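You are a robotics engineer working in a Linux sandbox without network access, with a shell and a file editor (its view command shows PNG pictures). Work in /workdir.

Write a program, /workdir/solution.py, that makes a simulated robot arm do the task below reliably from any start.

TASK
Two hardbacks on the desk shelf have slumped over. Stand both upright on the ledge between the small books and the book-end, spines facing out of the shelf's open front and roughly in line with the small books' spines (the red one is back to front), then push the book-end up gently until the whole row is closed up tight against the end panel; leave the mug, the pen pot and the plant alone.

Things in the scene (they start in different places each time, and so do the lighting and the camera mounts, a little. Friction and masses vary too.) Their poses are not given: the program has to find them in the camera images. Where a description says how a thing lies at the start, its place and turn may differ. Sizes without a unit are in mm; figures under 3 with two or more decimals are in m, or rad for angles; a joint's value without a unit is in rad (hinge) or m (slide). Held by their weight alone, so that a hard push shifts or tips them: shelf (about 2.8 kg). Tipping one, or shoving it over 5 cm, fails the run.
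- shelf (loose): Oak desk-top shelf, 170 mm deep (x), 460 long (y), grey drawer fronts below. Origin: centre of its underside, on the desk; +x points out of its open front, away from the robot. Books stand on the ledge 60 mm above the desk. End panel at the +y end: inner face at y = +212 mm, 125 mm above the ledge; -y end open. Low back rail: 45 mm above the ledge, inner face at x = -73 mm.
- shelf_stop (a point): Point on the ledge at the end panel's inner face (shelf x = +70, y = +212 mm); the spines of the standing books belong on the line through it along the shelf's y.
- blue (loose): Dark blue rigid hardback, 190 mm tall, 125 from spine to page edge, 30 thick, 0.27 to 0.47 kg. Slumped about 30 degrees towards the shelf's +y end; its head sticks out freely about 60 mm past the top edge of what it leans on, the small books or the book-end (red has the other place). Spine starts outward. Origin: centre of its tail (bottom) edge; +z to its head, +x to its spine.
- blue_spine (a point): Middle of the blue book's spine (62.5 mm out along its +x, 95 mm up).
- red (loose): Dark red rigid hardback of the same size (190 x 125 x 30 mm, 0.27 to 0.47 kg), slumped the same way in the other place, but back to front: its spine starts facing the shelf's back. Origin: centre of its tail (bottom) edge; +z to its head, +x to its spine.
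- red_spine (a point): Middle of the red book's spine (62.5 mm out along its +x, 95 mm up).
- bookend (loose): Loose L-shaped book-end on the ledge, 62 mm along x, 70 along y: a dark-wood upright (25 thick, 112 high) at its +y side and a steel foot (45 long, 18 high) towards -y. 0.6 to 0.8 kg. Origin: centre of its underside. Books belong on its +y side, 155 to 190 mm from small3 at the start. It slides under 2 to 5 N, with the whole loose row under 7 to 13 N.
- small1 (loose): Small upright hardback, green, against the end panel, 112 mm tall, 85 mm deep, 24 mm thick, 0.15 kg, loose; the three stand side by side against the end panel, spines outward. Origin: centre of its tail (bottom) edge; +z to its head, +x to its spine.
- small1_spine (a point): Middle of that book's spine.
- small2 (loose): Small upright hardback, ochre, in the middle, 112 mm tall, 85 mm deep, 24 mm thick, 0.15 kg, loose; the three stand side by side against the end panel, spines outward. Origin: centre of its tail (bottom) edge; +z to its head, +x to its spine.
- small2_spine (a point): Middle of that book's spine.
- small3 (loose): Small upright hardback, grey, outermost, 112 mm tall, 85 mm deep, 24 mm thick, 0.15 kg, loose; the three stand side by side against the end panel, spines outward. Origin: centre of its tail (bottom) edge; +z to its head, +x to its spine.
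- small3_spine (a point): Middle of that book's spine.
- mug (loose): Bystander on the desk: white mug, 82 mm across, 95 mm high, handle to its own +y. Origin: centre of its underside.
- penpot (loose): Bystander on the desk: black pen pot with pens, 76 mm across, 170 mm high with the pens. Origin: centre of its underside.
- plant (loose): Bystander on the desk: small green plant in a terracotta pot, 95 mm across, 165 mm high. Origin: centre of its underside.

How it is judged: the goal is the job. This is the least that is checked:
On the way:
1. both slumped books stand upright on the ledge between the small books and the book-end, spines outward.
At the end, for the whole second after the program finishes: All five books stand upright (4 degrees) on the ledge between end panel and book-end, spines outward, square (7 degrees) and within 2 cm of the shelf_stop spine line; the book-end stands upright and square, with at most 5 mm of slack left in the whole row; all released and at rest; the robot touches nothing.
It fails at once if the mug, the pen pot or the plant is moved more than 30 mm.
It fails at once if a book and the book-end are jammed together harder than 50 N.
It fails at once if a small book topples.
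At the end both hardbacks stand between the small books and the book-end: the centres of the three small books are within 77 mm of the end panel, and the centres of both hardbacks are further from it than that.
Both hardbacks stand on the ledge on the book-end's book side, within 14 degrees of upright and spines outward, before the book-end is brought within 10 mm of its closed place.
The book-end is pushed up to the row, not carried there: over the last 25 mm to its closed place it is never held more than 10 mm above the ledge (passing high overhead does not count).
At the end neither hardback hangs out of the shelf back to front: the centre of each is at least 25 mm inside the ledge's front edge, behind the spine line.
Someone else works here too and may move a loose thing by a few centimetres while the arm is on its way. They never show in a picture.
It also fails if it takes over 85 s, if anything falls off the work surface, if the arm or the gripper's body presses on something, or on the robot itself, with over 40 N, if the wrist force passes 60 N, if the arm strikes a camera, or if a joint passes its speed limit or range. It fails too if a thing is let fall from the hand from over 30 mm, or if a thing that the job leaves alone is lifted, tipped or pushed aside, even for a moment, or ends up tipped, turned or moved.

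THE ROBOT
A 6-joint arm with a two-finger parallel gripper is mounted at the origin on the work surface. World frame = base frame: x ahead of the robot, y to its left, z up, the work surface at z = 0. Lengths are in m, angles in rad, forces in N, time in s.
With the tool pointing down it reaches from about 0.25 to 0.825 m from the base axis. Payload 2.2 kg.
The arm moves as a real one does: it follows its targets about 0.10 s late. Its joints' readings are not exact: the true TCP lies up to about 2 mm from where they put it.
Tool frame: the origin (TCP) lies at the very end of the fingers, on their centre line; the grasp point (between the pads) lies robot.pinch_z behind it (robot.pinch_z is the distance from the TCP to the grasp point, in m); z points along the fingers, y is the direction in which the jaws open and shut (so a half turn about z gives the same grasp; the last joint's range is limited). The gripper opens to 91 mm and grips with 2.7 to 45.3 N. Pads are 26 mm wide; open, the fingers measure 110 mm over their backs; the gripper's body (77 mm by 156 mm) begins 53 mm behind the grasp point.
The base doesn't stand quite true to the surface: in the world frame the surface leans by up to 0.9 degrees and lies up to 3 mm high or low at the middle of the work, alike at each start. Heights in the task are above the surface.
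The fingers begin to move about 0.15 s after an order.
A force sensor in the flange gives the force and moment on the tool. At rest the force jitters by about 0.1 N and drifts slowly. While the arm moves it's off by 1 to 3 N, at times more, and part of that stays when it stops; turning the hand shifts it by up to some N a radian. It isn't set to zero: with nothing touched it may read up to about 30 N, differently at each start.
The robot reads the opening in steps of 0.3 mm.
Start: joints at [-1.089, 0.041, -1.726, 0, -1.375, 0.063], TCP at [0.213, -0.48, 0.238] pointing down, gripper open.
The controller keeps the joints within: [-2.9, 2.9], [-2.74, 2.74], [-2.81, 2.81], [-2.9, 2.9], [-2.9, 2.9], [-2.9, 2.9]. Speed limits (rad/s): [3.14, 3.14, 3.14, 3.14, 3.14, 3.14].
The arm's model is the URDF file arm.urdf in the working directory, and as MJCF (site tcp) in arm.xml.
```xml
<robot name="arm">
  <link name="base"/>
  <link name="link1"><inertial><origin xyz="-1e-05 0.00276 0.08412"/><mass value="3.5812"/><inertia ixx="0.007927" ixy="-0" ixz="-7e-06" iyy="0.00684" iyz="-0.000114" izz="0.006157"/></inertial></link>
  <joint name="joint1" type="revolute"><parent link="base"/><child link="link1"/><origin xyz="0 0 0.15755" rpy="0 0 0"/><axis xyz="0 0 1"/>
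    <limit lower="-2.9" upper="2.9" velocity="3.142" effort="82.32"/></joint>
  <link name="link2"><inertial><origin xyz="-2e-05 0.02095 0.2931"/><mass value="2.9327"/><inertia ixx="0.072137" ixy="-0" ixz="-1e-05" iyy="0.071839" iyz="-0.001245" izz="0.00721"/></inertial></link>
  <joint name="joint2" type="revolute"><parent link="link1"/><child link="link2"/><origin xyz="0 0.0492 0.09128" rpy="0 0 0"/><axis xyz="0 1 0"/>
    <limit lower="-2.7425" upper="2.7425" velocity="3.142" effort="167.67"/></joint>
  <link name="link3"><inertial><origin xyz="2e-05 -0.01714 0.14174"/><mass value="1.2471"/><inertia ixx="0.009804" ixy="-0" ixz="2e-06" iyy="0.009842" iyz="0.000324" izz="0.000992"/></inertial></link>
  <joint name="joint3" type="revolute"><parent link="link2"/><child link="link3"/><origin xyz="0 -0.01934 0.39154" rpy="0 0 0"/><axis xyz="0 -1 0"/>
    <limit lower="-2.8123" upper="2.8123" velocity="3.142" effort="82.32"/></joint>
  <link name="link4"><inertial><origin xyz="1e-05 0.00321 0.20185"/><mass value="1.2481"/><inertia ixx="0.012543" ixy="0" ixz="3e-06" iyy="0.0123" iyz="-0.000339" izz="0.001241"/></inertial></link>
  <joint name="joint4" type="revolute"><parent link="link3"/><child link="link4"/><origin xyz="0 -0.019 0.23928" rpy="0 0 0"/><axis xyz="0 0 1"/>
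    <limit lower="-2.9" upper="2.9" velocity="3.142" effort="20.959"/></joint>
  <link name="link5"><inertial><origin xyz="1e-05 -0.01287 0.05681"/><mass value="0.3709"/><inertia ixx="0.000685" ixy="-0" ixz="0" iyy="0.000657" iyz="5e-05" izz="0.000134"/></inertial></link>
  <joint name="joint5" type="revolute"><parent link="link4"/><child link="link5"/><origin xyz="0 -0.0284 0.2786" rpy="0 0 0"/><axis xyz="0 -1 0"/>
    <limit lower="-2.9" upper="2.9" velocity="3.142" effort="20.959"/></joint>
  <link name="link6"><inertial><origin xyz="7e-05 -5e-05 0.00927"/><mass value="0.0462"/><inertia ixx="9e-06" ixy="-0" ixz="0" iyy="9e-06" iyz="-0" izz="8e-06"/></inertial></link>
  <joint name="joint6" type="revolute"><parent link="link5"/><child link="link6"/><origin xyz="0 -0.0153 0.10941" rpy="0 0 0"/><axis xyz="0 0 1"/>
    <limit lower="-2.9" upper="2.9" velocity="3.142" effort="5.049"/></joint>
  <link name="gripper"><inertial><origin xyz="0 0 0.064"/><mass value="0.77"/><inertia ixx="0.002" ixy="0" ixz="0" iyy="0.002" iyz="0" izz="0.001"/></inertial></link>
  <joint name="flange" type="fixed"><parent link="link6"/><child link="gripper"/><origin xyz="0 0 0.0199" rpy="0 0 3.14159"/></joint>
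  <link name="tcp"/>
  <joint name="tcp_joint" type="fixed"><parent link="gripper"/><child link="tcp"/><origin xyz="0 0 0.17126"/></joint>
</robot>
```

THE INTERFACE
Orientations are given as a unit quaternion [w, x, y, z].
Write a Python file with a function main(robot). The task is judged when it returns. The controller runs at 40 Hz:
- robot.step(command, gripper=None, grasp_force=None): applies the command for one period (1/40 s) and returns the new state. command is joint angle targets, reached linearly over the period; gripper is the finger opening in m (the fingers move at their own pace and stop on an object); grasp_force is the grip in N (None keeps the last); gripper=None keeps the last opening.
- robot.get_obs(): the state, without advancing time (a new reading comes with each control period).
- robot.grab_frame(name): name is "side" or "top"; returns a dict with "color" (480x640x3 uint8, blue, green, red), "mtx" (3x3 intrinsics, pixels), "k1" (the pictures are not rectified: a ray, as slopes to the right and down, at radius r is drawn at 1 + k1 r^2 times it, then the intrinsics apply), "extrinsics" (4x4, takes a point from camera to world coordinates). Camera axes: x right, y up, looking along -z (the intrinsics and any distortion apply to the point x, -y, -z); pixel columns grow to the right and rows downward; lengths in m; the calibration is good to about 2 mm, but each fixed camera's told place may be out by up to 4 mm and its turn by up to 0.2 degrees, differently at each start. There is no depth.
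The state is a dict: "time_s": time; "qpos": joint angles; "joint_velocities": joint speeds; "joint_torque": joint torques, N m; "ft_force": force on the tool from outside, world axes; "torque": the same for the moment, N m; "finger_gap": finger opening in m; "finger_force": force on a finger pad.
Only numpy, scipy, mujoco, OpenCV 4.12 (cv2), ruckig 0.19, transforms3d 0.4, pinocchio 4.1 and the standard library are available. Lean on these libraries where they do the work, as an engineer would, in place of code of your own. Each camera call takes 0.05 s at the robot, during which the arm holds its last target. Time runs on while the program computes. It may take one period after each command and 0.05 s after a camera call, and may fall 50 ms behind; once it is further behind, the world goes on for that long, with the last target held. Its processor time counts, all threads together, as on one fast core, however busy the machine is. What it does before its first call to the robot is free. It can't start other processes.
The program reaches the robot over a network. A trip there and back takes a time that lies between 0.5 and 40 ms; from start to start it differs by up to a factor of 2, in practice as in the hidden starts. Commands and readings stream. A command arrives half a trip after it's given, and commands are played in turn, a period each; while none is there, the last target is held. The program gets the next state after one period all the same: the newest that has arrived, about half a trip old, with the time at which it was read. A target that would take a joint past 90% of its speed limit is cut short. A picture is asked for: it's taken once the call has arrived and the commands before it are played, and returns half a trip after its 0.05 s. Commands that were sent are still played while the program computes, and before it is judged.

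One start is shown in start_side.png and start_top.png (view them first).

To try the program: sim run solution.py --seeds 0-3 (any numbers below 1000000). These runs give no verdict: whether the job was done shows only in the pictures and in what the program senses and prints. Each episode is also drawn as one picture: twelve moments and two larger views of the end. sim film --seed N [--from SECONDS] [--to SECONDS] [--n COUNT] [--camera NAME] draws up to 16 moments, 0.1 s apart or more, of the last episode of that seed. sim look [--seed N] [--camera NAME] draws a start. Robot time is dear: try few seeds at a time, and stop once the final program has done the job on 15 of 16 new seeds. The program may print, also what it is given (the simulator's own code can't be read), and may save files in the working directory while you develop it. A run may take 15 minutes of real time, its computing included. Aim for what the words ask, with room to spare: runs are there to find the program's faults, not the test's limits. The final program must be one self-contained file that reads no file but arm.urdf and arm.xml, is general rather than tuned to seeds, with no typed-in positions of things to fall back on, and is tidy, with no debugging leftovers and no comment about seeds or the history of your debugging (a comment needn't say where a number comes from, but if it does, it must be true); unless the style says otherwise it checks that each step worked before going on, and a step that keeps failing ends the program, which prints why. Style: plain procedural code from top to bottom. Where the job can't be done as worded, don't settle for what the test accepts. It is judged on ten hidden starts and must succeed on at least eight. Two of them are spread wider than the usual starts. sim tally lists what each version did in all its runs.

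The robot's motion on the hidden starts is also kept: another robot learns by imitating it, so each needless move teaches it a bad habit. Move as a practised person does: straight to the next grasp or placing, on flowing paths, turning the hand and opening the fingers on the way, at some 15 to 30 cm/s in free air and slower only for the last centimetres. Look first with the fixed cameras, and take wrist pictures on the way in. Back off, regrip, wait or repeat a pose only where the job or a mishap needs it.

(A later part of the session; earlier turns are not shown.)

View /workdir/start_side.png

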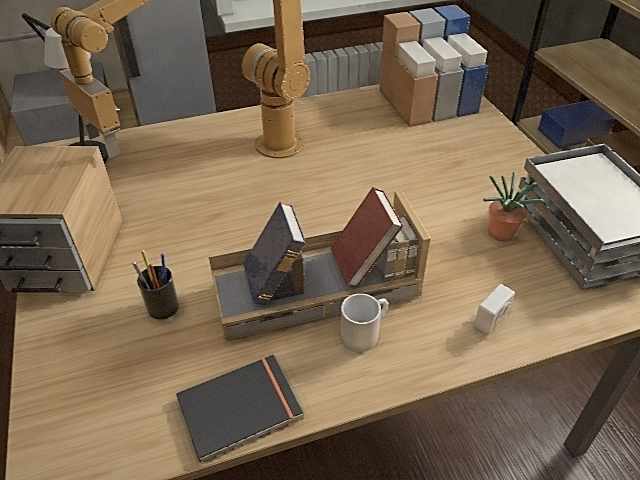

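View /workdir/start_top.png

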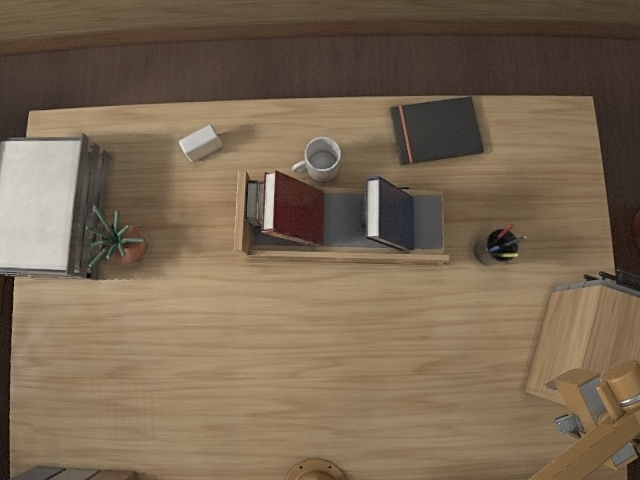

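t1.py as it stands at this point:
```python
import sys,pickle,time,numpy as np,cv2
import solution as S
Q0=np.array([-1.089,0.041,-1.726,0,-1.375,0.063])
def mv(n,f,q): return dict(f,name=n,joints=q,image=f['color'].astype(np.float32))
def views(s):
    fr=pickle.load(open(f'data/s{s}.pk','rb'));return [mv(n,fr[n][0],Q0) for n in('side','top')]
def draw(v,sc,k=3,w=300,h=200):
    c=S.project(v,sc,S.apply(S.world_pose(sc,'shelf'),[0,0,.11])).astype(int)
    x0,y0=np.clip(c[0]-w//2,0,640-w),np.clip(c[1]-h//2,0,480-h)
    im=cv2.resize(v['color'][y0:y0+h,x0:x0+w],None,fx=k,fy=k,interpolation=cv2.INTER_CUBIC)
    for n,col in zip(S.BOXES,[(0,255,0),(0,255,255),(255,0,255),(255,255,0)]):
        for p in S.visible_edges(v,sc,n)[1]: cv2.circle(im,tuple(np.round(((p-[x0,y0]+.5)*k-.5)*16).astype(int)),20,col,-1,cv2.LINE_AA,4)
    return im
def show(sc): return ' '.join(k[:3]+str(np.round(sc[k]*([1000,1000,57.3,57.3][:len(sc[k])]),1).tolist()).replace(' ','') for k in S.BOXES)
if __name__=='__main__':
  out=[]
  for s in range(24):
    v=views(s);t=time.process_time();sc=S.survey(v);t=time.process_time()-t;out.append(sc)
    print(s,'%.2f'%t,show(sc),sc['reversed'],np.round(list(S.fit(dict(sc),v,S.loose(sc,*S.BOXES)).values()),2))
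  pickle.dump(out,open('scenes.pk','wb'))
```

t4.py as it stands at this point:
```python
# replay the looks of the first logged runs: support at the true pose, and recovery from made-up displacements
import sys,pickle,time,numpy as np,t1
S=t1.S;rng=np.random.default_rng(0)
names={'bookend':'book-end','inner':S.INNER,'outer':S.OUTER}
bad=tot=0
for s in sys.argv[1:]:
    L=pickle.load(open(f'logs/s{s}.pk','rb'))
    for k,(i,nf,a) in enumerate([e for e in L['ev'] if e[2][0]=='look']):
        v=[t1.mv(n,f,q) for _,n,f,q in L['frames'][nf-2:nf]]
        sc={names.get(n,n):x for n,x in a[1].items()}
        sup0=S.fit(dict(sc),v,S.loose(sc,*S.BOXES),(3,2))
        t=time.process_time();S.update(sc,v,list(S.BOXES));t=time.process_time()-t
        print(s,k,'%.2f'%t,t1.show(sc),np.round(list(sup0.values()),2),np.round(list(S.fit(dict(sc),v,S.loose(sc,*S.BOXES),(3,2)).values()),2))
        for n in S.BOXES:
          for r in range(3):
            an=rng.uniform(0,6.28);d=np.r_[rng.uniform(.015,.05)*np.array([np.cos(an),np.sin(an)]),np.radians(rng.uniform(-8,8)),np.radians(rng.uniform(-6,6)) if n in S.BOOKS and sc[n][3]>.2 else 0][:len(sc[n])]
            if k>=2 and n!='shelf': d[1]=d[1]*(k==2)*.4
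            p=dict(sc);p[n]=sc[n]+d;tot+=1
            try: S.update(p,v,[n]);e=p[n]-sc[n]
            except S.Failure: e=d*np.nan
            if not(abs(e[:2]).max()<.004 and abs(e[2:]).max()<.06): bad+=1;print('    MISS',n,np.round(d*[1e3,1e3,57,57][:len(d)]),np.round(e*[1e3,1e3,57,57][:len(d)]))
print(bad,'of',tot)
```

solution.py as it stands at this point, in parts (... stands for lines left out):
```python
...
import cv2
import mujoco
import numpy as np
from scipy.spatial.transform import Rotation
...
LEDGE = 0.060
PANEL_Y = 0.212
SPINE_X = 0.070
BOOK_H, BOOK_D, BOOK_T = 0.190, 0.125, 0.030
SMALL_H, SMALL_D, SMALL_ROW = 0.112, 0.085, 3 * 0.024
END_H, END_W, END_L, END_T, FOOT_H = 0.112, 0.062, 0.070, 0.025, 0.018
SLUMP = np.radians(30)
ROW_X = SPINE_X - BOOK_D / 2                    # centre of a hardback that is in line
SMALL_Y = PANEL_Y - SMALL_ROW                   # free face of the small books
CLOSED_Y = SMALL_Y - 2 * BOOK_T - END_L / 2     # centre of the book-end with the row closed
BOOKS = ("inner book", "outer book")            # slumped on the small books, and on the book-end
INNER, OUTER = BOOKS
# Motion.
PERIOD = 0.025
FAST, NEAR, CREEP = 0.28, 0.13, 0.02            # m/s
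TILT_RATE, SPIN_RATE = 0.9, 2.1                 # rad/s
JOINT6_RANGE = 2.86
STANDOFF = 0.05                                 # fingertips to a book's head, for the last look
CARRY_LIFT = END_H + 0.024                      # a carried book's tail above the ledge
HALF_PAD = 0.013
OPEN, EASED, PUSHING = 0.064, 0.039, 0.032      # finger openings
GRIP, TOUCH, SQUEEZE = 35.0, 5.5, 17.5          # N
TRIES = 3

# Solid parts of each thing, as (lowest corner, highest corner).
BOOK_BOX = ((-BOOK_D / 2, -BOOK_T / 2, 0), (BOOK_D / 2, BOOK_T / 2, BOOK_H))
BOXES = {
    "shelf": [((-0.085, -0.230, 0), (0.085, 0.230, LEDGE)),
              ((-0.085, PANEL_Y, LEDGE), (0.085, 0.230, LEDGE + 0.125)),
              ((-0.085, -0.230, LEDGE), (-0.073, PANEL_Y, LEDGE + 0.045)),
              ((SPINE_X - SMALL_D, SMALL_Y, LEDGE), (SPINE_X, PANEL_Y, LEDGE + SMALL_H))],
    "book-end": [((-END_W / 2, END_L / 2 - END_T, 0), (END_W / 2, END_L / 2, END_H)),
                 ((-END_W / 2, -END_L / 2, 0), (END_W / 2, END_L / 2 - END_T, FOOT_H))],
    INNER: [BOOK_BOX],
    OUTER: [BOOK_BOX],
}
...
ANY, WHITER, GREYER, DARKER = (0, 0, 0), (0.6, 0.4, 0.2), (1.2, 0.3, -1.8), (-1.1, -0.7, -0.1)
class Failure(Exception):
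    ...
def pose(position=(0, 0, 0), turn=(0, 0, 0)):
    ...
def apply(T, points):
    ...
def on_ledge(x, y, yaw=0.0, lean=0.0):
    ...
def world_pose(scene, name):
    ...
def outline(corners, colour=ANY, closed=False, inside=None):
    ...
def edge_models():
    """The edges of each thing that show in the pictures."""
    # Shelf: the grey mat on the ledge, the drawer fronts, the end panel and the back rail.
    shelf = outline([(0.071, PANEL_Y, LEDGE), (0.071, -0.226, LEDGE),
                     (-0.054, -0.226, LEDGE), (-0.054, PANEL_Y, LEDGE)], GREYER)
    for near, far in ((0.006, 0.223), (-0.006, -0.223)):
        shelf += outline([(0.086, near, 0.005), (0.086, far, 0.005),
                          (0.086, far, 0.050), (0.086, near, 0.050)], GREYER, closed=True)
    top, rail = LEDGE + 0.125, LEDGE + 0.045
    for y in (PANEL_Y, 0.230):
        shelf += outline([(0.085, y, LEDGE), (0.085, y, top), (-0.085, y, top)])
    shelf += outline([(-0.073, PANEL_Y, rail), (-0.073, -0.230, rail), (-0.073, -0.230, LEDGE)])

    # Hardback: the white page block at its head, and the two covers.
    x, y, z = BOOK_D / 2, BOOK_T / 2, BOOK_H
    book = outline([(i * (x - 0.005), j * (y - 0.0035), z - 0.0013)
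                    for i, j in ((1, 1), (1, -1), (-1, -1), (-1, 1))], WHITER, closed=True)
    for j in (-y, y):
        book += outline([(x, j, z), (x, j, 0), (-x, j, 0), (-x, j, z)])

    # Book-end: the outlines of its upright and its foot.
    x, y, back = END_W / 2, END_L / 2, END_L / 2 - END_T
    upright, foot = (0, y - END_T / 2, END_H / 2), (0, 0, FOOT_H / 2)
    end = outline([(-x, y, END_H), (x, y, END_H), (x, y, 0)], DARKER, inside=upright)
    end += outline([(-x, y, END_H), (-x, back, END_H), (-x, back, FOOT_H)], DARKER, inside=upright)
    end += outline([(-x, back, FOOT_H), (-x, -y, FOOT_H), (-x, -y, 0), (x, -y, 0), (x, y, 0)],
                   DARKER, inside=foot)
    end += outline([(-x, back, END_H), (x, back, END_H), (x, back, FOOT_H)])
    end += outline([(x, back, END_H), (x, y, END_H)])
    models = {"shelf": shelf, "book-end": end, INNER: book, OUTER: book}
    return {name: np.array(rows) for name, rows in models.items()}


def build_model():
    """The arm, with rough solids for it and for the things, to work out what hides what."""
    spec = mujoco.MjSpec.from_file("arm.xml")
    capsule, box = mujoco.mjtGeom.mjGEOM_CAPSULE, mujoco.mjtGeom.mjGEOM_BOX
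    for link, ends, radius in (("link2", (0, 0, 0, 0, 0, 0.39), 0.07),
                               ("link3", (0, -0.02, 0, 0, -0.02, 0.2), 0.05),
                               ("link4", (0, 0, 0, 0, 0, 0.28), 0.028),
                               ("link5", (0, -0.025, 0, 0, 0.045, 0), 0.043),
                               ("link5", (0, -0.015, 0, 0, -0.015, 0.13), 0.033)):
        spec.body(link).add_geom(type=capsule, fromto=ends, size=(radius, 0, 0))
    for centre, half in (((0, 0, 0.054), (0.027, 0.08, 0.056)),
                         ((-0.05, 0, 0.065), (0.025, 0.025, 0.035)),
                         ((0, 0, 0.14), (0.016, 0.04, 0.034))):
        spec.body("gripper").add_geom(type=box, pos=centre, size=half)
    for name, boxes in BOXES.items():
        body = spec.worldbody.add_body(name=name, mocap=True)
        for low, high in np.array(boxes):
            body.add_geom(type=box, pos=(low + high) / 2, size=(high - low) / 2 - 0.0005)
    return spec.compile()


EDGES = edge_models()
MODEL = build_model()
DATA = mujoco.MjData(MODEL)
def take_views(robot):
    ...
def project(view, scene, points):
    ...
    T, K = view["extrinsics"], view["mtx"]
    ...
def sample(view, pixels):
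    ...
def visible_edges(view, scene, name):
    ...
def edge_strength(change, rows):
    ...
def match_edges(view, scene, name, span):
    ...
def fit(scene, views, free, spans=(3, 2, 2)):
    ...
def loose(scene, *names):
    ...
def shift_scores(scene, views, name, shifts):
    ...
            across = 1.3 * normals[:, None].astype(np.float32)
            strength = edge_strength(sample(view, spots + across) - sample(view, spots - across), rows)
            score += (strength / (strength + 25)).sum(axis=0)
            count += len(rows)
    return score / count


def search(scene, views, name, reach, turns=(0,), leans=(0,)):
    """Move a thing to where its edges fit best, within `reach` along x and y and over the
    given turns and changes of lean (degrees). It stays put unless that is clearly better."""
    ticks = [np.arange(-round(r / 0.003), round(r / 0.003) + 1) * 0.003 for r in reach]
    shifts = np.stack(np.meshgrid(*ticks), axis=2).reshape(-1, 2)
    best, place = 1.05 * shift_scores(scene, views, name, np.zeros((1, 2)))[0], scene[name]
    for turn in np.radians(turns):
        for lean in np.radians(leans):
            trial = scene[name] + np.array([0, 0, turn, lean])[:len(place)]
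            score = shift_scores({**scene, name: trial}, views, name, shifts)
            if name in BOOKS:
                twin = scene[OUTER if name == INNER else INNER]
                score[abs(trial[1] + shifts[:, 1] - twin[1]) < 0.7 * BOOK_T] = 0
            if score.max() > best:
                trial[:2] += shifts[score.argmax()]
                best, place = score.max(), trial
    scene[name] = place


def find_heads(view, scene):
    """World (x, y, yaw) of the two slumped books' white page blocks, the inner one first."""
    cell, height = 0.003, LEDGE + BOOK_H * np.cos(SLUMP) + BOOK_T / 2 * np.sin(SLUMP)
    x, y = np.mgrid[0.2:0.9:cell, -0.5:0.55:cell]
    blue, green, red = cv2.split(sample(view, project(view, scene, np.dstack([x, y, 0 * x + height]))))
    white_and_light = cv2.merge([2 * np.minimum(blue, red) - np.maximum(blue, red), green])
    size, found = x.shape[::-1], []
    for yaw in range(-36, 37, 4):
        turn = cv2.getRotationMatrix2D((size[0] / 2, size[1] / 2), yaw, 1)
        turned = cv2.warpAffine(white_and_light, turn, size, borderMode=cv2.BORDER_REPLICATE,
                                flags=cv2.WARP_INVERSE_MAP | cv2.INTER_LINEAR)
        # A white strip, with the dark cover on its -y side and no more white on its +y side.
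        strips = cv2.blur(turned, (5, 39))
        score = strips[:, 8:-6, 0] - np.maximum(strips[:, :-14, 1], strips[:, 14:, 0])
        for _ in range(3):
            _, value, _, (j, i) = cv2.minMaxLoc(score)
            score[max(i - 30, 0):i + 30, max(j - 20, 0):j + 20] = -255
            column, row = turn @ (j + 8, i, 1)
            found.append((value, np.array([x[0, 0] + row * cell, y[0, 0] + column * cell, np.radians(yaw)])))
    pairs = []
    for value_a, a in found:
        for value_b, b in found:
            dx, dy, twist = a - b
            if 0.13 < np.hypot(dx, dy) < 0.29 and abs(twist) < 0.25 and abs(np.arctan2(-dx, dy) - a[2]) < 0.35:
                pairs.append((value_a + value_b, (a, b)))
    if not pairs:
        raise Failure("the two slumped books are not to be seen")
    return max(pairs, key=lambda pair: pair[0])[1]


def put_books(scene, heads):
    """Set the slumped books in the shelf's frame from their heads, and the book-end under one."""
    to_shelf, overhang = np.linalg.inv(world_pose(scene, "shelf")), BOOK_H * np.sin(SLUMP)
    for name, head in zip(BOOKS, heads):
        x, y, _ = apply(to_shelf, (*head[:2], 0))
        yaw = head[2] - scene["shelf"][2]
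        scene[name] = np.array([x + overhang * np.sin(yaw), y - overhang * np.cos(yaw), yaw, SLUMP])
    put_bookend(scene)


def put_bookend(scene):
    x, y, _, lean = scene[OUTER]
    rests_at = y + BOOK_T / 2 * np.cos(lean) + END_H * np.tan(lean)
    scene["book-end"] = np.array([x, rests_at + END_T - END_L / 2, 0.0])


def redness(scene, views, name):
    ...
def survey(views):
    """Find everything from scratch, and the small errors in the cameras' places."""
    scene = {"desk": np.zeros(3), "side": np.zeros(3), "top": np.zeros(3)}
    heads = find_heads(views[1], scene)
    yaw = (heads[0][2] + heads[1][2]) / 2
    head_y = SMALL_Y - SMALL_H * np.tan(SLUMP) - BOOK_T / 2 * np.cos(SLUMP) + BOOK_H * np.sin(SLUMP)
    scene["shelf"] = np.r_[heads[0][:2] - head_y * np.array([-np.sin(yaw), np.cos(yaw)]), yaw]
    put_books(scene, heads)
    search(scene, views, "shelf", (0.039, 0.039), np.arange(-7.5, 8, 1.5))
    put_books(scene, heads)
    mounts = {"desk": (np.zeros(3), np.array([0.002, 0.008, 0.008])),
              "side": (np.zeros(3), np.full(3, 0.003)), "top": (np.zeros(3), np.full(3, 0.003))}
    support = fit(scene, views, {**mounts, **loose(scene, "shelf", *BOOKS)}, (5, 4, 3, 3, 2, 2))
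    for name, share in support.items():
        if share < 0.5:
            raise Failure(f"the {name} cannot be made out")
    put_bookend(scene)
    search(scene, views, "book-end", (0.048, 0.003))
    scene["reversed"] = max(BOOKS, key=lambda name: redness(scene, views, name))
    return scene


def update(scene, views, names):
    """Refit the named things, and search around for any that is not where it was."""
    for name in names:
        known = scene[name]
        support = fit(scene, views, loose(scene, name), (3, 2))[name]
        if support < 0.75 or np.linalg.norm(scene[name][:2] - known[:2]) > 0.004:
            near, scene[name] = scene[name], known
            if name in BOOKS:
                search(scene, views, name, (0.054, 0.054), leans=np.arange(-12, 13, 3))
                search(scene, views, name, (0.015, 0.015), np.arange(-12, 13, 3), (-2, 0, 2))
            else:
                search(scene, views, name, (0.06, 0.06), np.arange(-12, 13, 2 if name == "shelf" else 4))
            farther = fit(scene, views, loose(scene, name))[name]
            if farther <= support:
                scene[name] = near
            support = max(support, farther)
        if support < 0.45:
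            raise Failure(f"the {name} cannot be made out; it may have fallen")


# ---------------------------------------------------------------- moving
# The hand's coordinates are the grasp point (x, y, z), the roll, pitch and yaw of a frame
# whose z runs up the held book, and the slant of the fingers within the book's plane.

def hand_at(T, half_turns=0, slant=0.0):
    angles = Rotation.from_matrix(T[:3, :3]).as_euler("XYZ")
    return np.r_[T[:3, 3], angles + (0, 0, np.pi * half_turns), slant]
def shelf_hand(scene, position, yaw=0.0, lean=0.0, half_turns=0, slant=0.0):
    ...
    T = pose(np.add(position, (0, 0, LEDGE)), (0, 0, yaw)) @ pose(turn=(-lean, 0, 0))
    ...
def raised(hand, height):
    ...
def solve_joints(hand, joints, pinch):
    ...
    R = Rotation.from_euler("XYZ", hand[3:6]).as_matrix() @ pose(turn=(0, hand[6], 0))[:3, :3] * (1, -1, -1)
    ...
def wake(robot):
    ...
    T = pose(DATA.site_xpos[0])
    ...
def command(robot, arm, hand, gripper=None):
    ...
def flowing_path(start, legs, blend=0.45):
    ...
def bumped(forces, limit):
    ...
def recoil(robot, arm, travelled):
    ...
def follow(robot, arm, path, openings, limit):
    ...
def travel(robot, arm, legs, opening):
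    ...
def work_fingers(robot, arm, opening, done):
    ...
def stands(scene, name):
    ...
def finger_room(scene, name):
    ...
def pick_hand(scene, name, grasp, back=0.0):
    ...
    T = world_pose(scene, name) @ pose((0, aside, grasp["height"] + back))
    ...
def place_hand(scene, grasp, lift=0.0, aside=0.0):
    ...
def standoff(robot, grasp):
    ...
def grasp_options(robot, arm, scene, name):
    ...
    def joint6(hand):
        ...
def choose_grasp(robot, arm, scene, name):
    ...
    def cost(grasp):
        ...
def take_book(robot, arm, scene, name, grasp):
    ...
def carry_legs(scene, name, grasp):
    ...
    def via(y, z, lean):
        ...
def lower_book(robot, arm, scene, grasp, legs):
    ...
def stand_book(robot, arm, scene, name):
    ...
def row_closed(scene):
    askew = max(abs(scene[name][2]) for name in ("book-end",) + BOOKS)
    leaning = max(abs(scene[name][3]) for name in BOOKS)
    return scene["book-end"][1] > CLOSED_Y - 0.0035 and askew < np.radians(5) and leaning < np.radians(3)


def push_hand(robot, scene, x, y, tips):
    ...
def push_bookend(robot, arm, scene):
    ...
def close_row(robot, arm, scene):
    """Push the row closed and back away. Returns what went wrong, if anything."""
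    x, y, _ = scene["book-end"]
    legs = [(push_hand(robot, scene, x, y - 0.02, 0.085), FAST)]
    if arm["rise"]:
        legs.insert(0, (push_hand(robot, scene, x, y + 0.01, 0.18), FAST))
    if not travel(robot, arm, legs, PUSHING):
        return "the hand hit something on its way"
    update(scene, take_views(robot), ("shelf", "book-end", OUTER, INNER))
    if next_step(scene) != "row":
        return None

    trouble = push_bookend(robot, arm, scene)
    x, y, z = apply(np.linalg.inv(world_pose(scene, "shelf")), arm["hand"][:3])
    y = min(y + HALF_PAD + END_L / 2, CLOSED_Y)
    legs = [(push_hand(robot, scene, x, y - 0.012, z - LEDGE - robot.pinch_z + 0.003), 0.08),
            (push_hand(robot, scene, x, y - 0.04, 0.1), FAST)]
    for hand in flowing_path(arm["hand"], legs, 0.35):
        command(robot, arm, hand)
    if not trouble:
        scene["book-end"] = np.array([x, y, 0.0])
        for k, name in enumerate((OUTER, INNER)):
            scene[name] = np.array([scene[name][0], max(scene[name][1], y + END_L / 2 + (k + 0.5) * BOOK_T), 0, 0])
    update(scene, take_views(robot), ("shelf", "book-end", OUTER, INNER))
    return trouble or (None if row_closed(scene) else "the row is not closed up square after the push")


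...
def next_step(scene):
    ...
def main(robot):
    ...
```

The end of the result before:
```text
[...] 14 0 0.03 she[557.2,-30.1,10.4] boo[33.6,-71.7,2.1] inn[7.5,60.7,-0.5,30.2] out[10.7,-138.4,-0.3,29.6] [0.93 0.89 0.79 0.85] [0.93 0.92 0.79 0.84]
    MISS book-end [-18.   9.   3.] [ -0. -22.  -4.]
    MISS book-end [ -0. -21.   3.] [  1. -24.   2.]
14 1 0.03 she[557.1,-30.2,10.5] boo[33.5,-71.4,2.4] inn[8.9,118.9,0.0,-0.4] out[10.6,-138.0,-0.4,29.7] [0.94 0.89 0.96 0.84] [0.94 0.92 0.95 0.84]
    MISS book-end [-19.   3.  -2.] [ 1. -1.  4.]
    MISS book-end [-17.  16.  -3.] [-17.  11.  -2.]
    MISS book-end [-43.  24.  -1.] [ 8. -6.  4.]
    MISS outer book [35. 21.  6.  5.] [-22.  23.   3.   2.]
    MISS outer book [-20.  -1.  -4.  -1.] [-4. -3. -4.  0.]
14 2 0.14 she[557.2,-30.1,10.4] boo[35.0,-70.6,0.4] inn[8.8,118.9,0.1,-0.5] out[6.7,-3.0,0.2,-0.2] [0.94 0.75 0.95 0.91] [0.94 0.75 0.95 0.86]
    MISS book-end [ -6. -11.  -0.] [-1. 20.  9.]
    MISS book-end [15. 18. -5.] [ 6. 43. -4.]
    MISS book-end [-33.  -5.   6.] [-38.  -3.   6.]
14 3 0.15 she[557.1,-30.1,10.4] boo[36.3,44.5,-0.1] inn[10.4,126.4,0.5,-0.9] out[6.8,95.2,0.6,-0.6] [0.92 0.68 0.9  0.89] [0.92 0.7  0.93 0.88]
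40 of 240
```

```bash
cd /workdir; cat > t5.py <<'E'
import sys,pickle,numpy as np,t1,cv2
S=t1.S;names={'bookend':'book-end','inner':S.INNER,'outer':S.OUTER};rows=[]
for s in sys.argv[1:]:
    L=pickle.load(open(f'logs/s{s}.pk','rb'));row=[]
    for k,(i,nf,a) in enumerate([e for e in L['ev'] if e[2][0]=='look'][-2:]):
        v=[t1.mv(n,f,q) for _,n,f,q in L['frames'][nf-2:nf]]
        sc={names.get(n,n):x for n,x in a[1].items()};S.update(sc,v,list(S.BOXES))
        for w in v:
            c=S.project(w,sc,S.apply(S.world_pose(sc,'book-end'),[0,0,.045])).astype(int)-[38,38]
            im=cv2.resize(((w['color'][c[1]:c[1]+76,c[0]:c[0]+76]/255)**.6*255).astype(np.uint8),None,fx=5,fy=5,interpolation=cv2.INTER_CUBIC)
            for p in S.visible_edges(w,sc,'book-end')[1]: cv2.circle(im,tuple(np.round(((p-c+.5)*5-.5)*16).astype(int)),20,(0,255,255),-1,cv2.LINE_AA,4)
            row.append(im)
    rows.append(np.hstack(row))
cv2.imwrite('z1.png',np.vstack(rows))
E
python3 t5.py 0 1 6 14
```

View /workdir/z1.png

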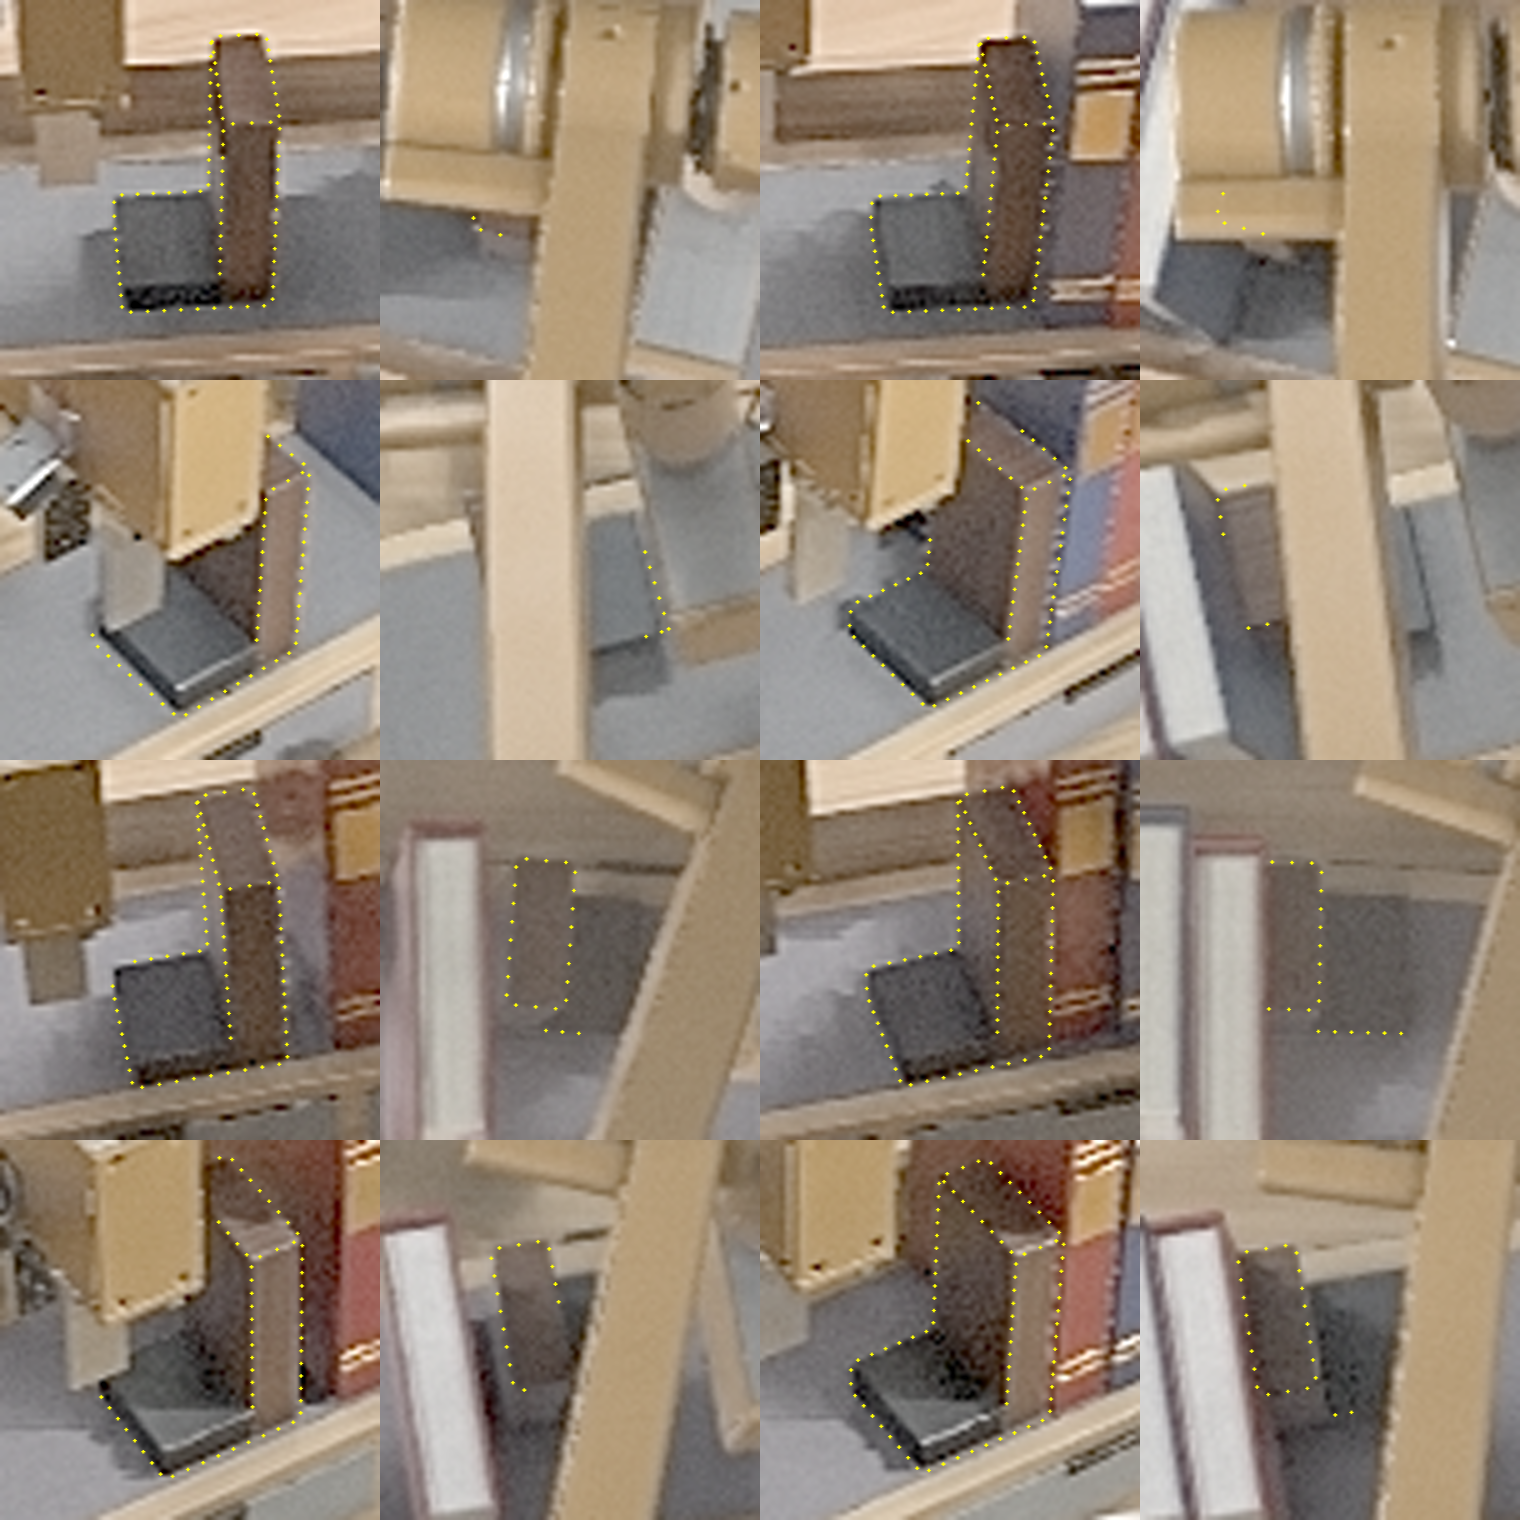

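```bash
cd /workdir; python3 - <<'E'
s=open('solution.py').read()
def rep(a,b):
    global s
    assert s.count(a)==1,(a,s.count(a)); s=s.replace(a,b)
a=s.index("    upright, foot = (0, y");b=s.index("    models = {")
s=s[:a]+'''    end = outline([(x, back, END_H), (x, y, END_H), (-x, y, END_H), (-x, back, END_H)], closed=True)
    for i, j, k in ((x, y, 0), (x, back, 0), (-x, back, FOOT_H)):
        end += outline([(i, j, k), (i, j, END_H)])
    end += outline([(-x, back, FOOT_H), (-x, -y, FOOT_H), (-x, -y, 0), (x, -y, 0), (x, y, 0)],
                   DARKER, inside=(0, 0, FOOT_H / 2))
'''+s[b:]
rep("0, 0.045, 0), 0.043)","0, 0.05, 0), 0.05)")
a=s.index("def search(");b=s.index("def find_heads")
s=s[:a]+'''def search(scene, views, name, reach, turns=(0,), leans=(0,)):
    """Places where a thing's edges fit well, best first: within `reach` along x and y, and
    over the given turns and changes of lean about its head (degrees)."""
    ticks = [np.arange(-round(r / 0.003), round(r / 0.003) + 1) * 0.003 for r in reach]
    shifts = np.stack(np.meshgrid(*ticks), axis=2).reshape(-1, 2)
    found = []
    for turn in np.radians(turns):
        for lean in np.radians(leans):
            trial = scene[name] + np.array([0, -0.85 * BOOK_H * lean, turn, lean])[:len(scene[name])]
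            score = shift_scores({**scene, name: trial}, views, name, shifts)
            if name in BOOKS:
                twin = scene[OUTER if name == INNER else INNER]
                score[abs(trial[1] + shifts[:, 1] - twin[1]) < 0.7 * BOOK_T] = 0
            for _ in range(2):
                shift = shifts[score.argmax()]
                found.append((score.max(), np.r_[trial[:2] + shift, trial[2:]]))
                score[np.linalg.norm(shifts - shift, axis=1) < 0.01] = 0
    return [place for _, place in sorted(found, key=lambda item: -item[0])]


'''+s[b:]
rep('    search(scene, views, "shelf", (0.039, 0.039), np.arange(-7.5, 8, 1.5))','    scene["shelf"] = search(scene, views, "shelf", (0.039, 0.039), np.arange(-7.5, 8, 1.5))[0]')
rep('''    put_bookend(scene)
    search(scene, views, "book-end", (0.048, 0.003))''','''    put_bookend(scene)
    scene["book-end"] = search(scene, views, "book-end", (0.048, 0))[0]''')
rep('''    put_bookend(scene)


def put_bookend(scene):
    x, y, _, lean = scene[OUTER]
''','''    put_bookend(scene, scene[OUTER][0])


def put_bookend(scene, x):
    """The book-end is mostly hidden at first, but the outer book rests on its top edge."""
    _, y, _, lean = scene[OUTER]
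''')
rep('''    put_bookend(scene)
''','''    put_bookend(scene, scene[OUTER][0])
''')
a=s.index("def update(");b=s.index("# ---------------------------------------------------------------- moving")
s=s[:a]+'''def refit(scene, views, name, place):
    """Fit one thing, starting from `place`. Returns (score, support, fitted place)."""
    trial = {**scene, name: place}
    support = fit(trial, views, loose(trial, name))[name]
    return shift_scores(trial, views, name, np.zeros((1, 2)))[0], support, trial[name]


def update(scene, views, names):
    """Refit the named things, and search around for any that is not where it was."""
    for name in names:
        if name == "book-end" and scene[OUTER][3] > SLUMP / 2 and scene[OUTER][1] < scene[name][1]:
            put_bookend(scene, scene[name][0])
            continue
        best = refit(scene, views, name, scene[name])
        if best[1] < 0.75 or name == "book-end":
            slumped = name in BOOKS and scene[name][3] > SLUMP / 2
            places = search(scene, views, name, (0.06, 0.06), range(-12, 13, 3 if name == "shelf" else 6),
                            range(-12, 13, 4) if slumped else (0,))
            for place in places[:5]:
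                if np.linalg.norm(place[:2] - best[2][:2]) > 0.004 or best[1] < 0.6:
                    best = max(best, refit(scene, views, name, place), key=lambda result: result[0])
        if best[1] < 0.45:
            raise Failure(f"the {name} cannot be made out")
        scene[name] = best[2]


'''+s[b:]
rep('''    legs = [(push_hand(robot, scene, x, y - 0.02, 0.085), FAST)]
    if arm["rise"]:
        legs.insert(0, (push_hand(robot, scene, x, y + 0.01, 0.18), FAST))
''','''    legs = [(push_hand(robot, scene, x, y - 0.02, HOVER), FAST)]
    if arm["rise"]:
        legs.insert(0, (push_hand(robot, scene, x, y + 0.03, BOOK_H + 0.01), FAST))
''')
rep("x, y - 0.04, 0.1), FAST)","x, y - 0.03, HOVER), FAST)")
rep("HALF_PAD = 0.013\n","HOVER = END_H + 0.03                            # fingertips above the ledge, to see the book-end\nHALF_PAD = 0.013\n")
rep('''    askew = max(abs(scene[name][2]) for name in ("book-end",) + BOOKS)
    leaning = max(abs(scene[name][3]) for name in BOOKS)
    return scene["book-end"][1] > CLOSED_Y - 0.0035 and askew < np.radians(5) and leaning < np.radians(3)''','''    _, y, yaw = scene["book-end"]
    return (y > CLOSED_Y - 0.004 and abs(yaw) < np.radians(6)
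            and all(abs(scene[name][2:]).max() < np.radians(3) for name in BOOKS))''')
open('solution.py','w').write(s)
E
export OMP_NUM_THREADS=1 OPENBLAS_NUM_THREADS=1; python3 t1.py | cut -c1-60; sed -i "s/            if k>=2 and n/            if k<2 and n=='book-end': tot+=0;continue\n&/" t4.py;  python3 t4.py 0 1 3 6 14
```

```text
0 0.43 she[518.3,45.4,-14.0] boo[20.3,-64.4,0.0] inn[18.3,60
1 0.40 she[562.4,127.3,12.9] boo[36.6,-73.7,0.0] inn[2.9,61.
2 0.29 she[556.0,-33.1,-11.6] boo[38.2,-70.5,0.0] inn[11.7,6
3 0.26 she[466.1,-36.8,2.4] boo[29.8,-64.2,0.0] inn[0.3,61.1
4 0.26 she[519.6,58.9,-12.2] boo[38.6,-57.6,0.0] inn[16.0,61
5 0.27 she[508.5,146.7,-6.3] boo[40.6,-59.1,0.0] inn[1.1,61.
6 0.38 she[506.1,-136.3,-3.4] boo[38.9,-61.5,0.0] inn[1.8,61
7 0.26 she[493.0,71.0,-7.8] boo[26.8,-69.5,0.0] inn[13.0,61.
8 0.27 she[494.0,59.1,8.2] boo[24.7,-62.1,0.0] inn[5.9,61.0,
9 0.24 she[491.2,-103.7,8.1] boo[39.0,-57.7,0.0] inn[9.6,60.
10 0.43 she[486.2,31.9,-10.2] boo[35.4,-61.6,0.0] inn[9.0,61
11 0.40 she[481.0,45.7,-13.4] boo[24.6,-78.9,0.0] inn[6.5,60
12 0.33 she[577.3,-40.4,-9.3] boo[27.0,-71.3,0.0] inn[0.5,60
13 0.31 she[488.6,51.6,-6.8] boo[30.3,-62.4,0.0] inn[2.0,61.
14 0.27 she[557.3,-30.1,10.4] boo[34.7,-71.7,0.0] inn[7.4,60
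15 0.27 she[459.5,-16.7,-13.0] boo[39.9,-81.3,0.0] inn[9.8,5
16 0.25 she[579.9,-6.1,-4.4] boo[35.2,-58.4,0.0] inn[11.3,58
17 0.38 she[552.1,13.8,-3.7] boo[41.8,-61.5,0.0] inn[5.7,61.
18 0.42 she[476.7,-7.3,-12.0] boo[37.7,-59.2,0.0] inn[12.6,6
19 0.41 she[568.4,38.6,-12.4] boo[30.6,-64.3,0.0] inn[9.4,61
20 0.41 she[462.5,9.9,0.8] boo[21.0,-80.6,0.0] inn[16.0,61.9
21 0.39 she[555.2,55.1,-11.8] boo[25.4,-61.1,0.0] inn[0.7,61
22 0.25 she[555.8,72.8,4.3] boo[28.1,-76.0,0.0] inn[8.3,61.2
23 0.40 she[490.1,-10.4,-11.1] boo[28.5,-74.0,0.0] inn[6.5,6
0 0 0.04 she[518.4,45.4,-13.9] boo[20.3,-64.4,0.0] inn[18.5,61.0,0.3,30.0] out[-3.7,-131.1,-0.5,29.6] [0.89 0.94 0.91 0.88] [0.89 0.92 0.91 0.88]
0 1 0.03 she[518.3,45.3,-13.9] boo[20.3,-64.2,0.0] inn[12.5,118.8,-0.0,-0.3] out[-3.9,-131.2,-0.6,29.7] [0.88 0.9  0.83 0.86] [0.89 0.92 0.83 0.85]
0 2 0.10 she[518.3,45.5,-13.9] boo[20.8,-63.4,-1.1] inn[12.4,119.8,-0.1,-0.9] out[9.5,67.8,-0.3,0.2] [0.89 0.9  0.91 0.8 ] [0.89 0.93 0.9  0.81]
0 3 0.10 she[518.3,45.5,-13.9] boo[21.1,43.7,-1.5] inn[11.9,126.0,-0.4,-0.9] out[10.0,96.1,-0.2,-0.8] [0.9  0.9  0.84 0.91] [0.89 0.87 0.83 0.89]
1 0 0.03 she[562.5,127.2,12.9] boo[37.6,-73.9,0.0] inn[2.7,61.7,-0.5,30.1] out[9.5,-140.6,-0.8,29.7] [0.97 0.95 0.83 0.81] [0.97 0.98 0.83 0.81]
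1 1 0.03 she[562.5,127.0,12.8] boo[37.6,-73.5,0.0] inn[7.8,124.6,-0.5,-0.7] out[9.7,-140.4,-0.4,29.7] [0.95 0.98 0.92 0.8 ] [0.95 0.98 0.95 0.81]
1 2 0.07 she[562.3,127.2,12.8] boo[35.4,-74.3,3.4] inn[7.2,124.9,0.0,-0.8] out[9.2,70.1,-0.2,-0.5] [0.96 0.82 0.96 0.98] [0.96 0.8  0.97 0.98]
    MISS book-end [-26. -16.  -7.] [-0.  1. -4.]
1 3 0.08 she[562.2,127.2,12.9] boo[37.2,44.7,-1.5] inn[7.9,125.2,0.0,-0.4] out[9.7,95.6,0.2,-0.6] [0.96 0.74 0.97 0.95] [0.97 0.75 0.97 0.95]
3 0 0.04 she[466.0,-36.8,2.5] boo[30.0,-64.2,0.0] inn[0.3,61.1,-0.6,29.9] out[8.6,-130.2,-0.6,29.3] [0.82 0.88 0.94 0.9 ] [0.82 0.9  0.95 0.91]
3 1 0.06 she[466.0,-37.0,2.5] boo[30.0,-63.8,0.0] inn[8.1,118.3,-0.1,-0.5] out[9.0,-130.3,-0.4,29.5] [0.84 0.9  0.84 0.93] [0.83 0.88 0.87 0.93]
3 2 0.17 she[466.0,-36.8,2.4] boo[31.2,-63.4,-1.1] inn[7.9,118.0,0.1,-0.5] out[13.7,62.4,0.2,-0.4] [0.85 0.87 0.92 0.86] [0.85 0.88 0.92 0.84]
3 3 0.19 she[465.8,-36.7,2.4] boo[33.0,44.5,-0.3] inn[7.4,122.2,0.2,0.2] out[14.4,93.9,-0.3,-0.3] [0.83 0.8  0.94 0.87] [0.83 0.78 0.91 0.87]
6 0 0.05 she[506.1,-136.4,-3.4] boo[56.8,-61.5,0.0] inn[1.7,61.3,-0.5,29.9] out[17.8,-128.3,0.0,29.7] [0.89 0.73 0.81 0.95] [0.89 0.78 0.82 0.96]
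6 1 0.05 she[505.9,-136.4,-3.3] boo[56.8,-61.5,0.0] inn[7.6,119.3,0.0,-0.6] out[18.0,-128.3,-0.2,29.6] [0.87 0.78 0.76 0.95] [0.88 0.82 0.72 0.94]
    MISS inner book [  3. -36.  -3.   0.] [-8. -0.  2. -0.]
6 2 0.13 she[505.9,-136.2,-3.5] boo[39.5,-60.7,-1.4] inn[6.8,119.8,-0.1,-0.8] out[7.5,5.0,4.0,0.0] [0.91 0.67 0.8  0.86] [0.9  0.9  0.8  0.87]
6 3 0.13 she[505.9,-136.2,-3.4] boo[36.8,42.4,3.3] inn[8.1,123.9,3.5,-1.1] out[-1.2,94.1,5.1,-1.6] [0.89 0.43 0.92 0.76] [0.89 0.78 0.91 0.81]
14 0 0.04 she[557.2,-30.1,10.4] boo[35.4,-71.7,0.0] inn[7.4,60.7,-0.6,30.2] out[10.7,-138.5,-0.2,29.6] [0.93 0.92 0.79 0.85] [0.93 0.95 0.79 0.83]
14 1 0.03 she[557.1,-30.2,10.5] boo[35.4,-71.2,0.0] inn[8.8,118.9,0.0,-0.5] out[10.6,-138.0,-0.4,29.6] [0.94 0.98 0.96 0.84] [0.94 0.98 0.97 0.84]
14 2 0.16 she[557.2,-30.1,10.4] boo[34.4,-70.8,0.3] inn[8.7,118.8,0.1,-0.5] out[6.5,-2.4,0.1,-0.4] [0.94 0.97 0.95 0.91] [0.94 0.97 0.95 0.91]
    MISS outer book [12. -6.  0.  0.] [ 3. -6.  0.  2.]
14 3 0.18 she[557.1,-30.1,10.4] boo[36.1,44.2,0.1] inn[10.1,126.8,0.5,-1.0] out[6.8,95.2,0.6,-0.6] [0.91 0.74 0.9  0.89] [0.92 0.77 0.9  0.9 ]
3 of 210
```

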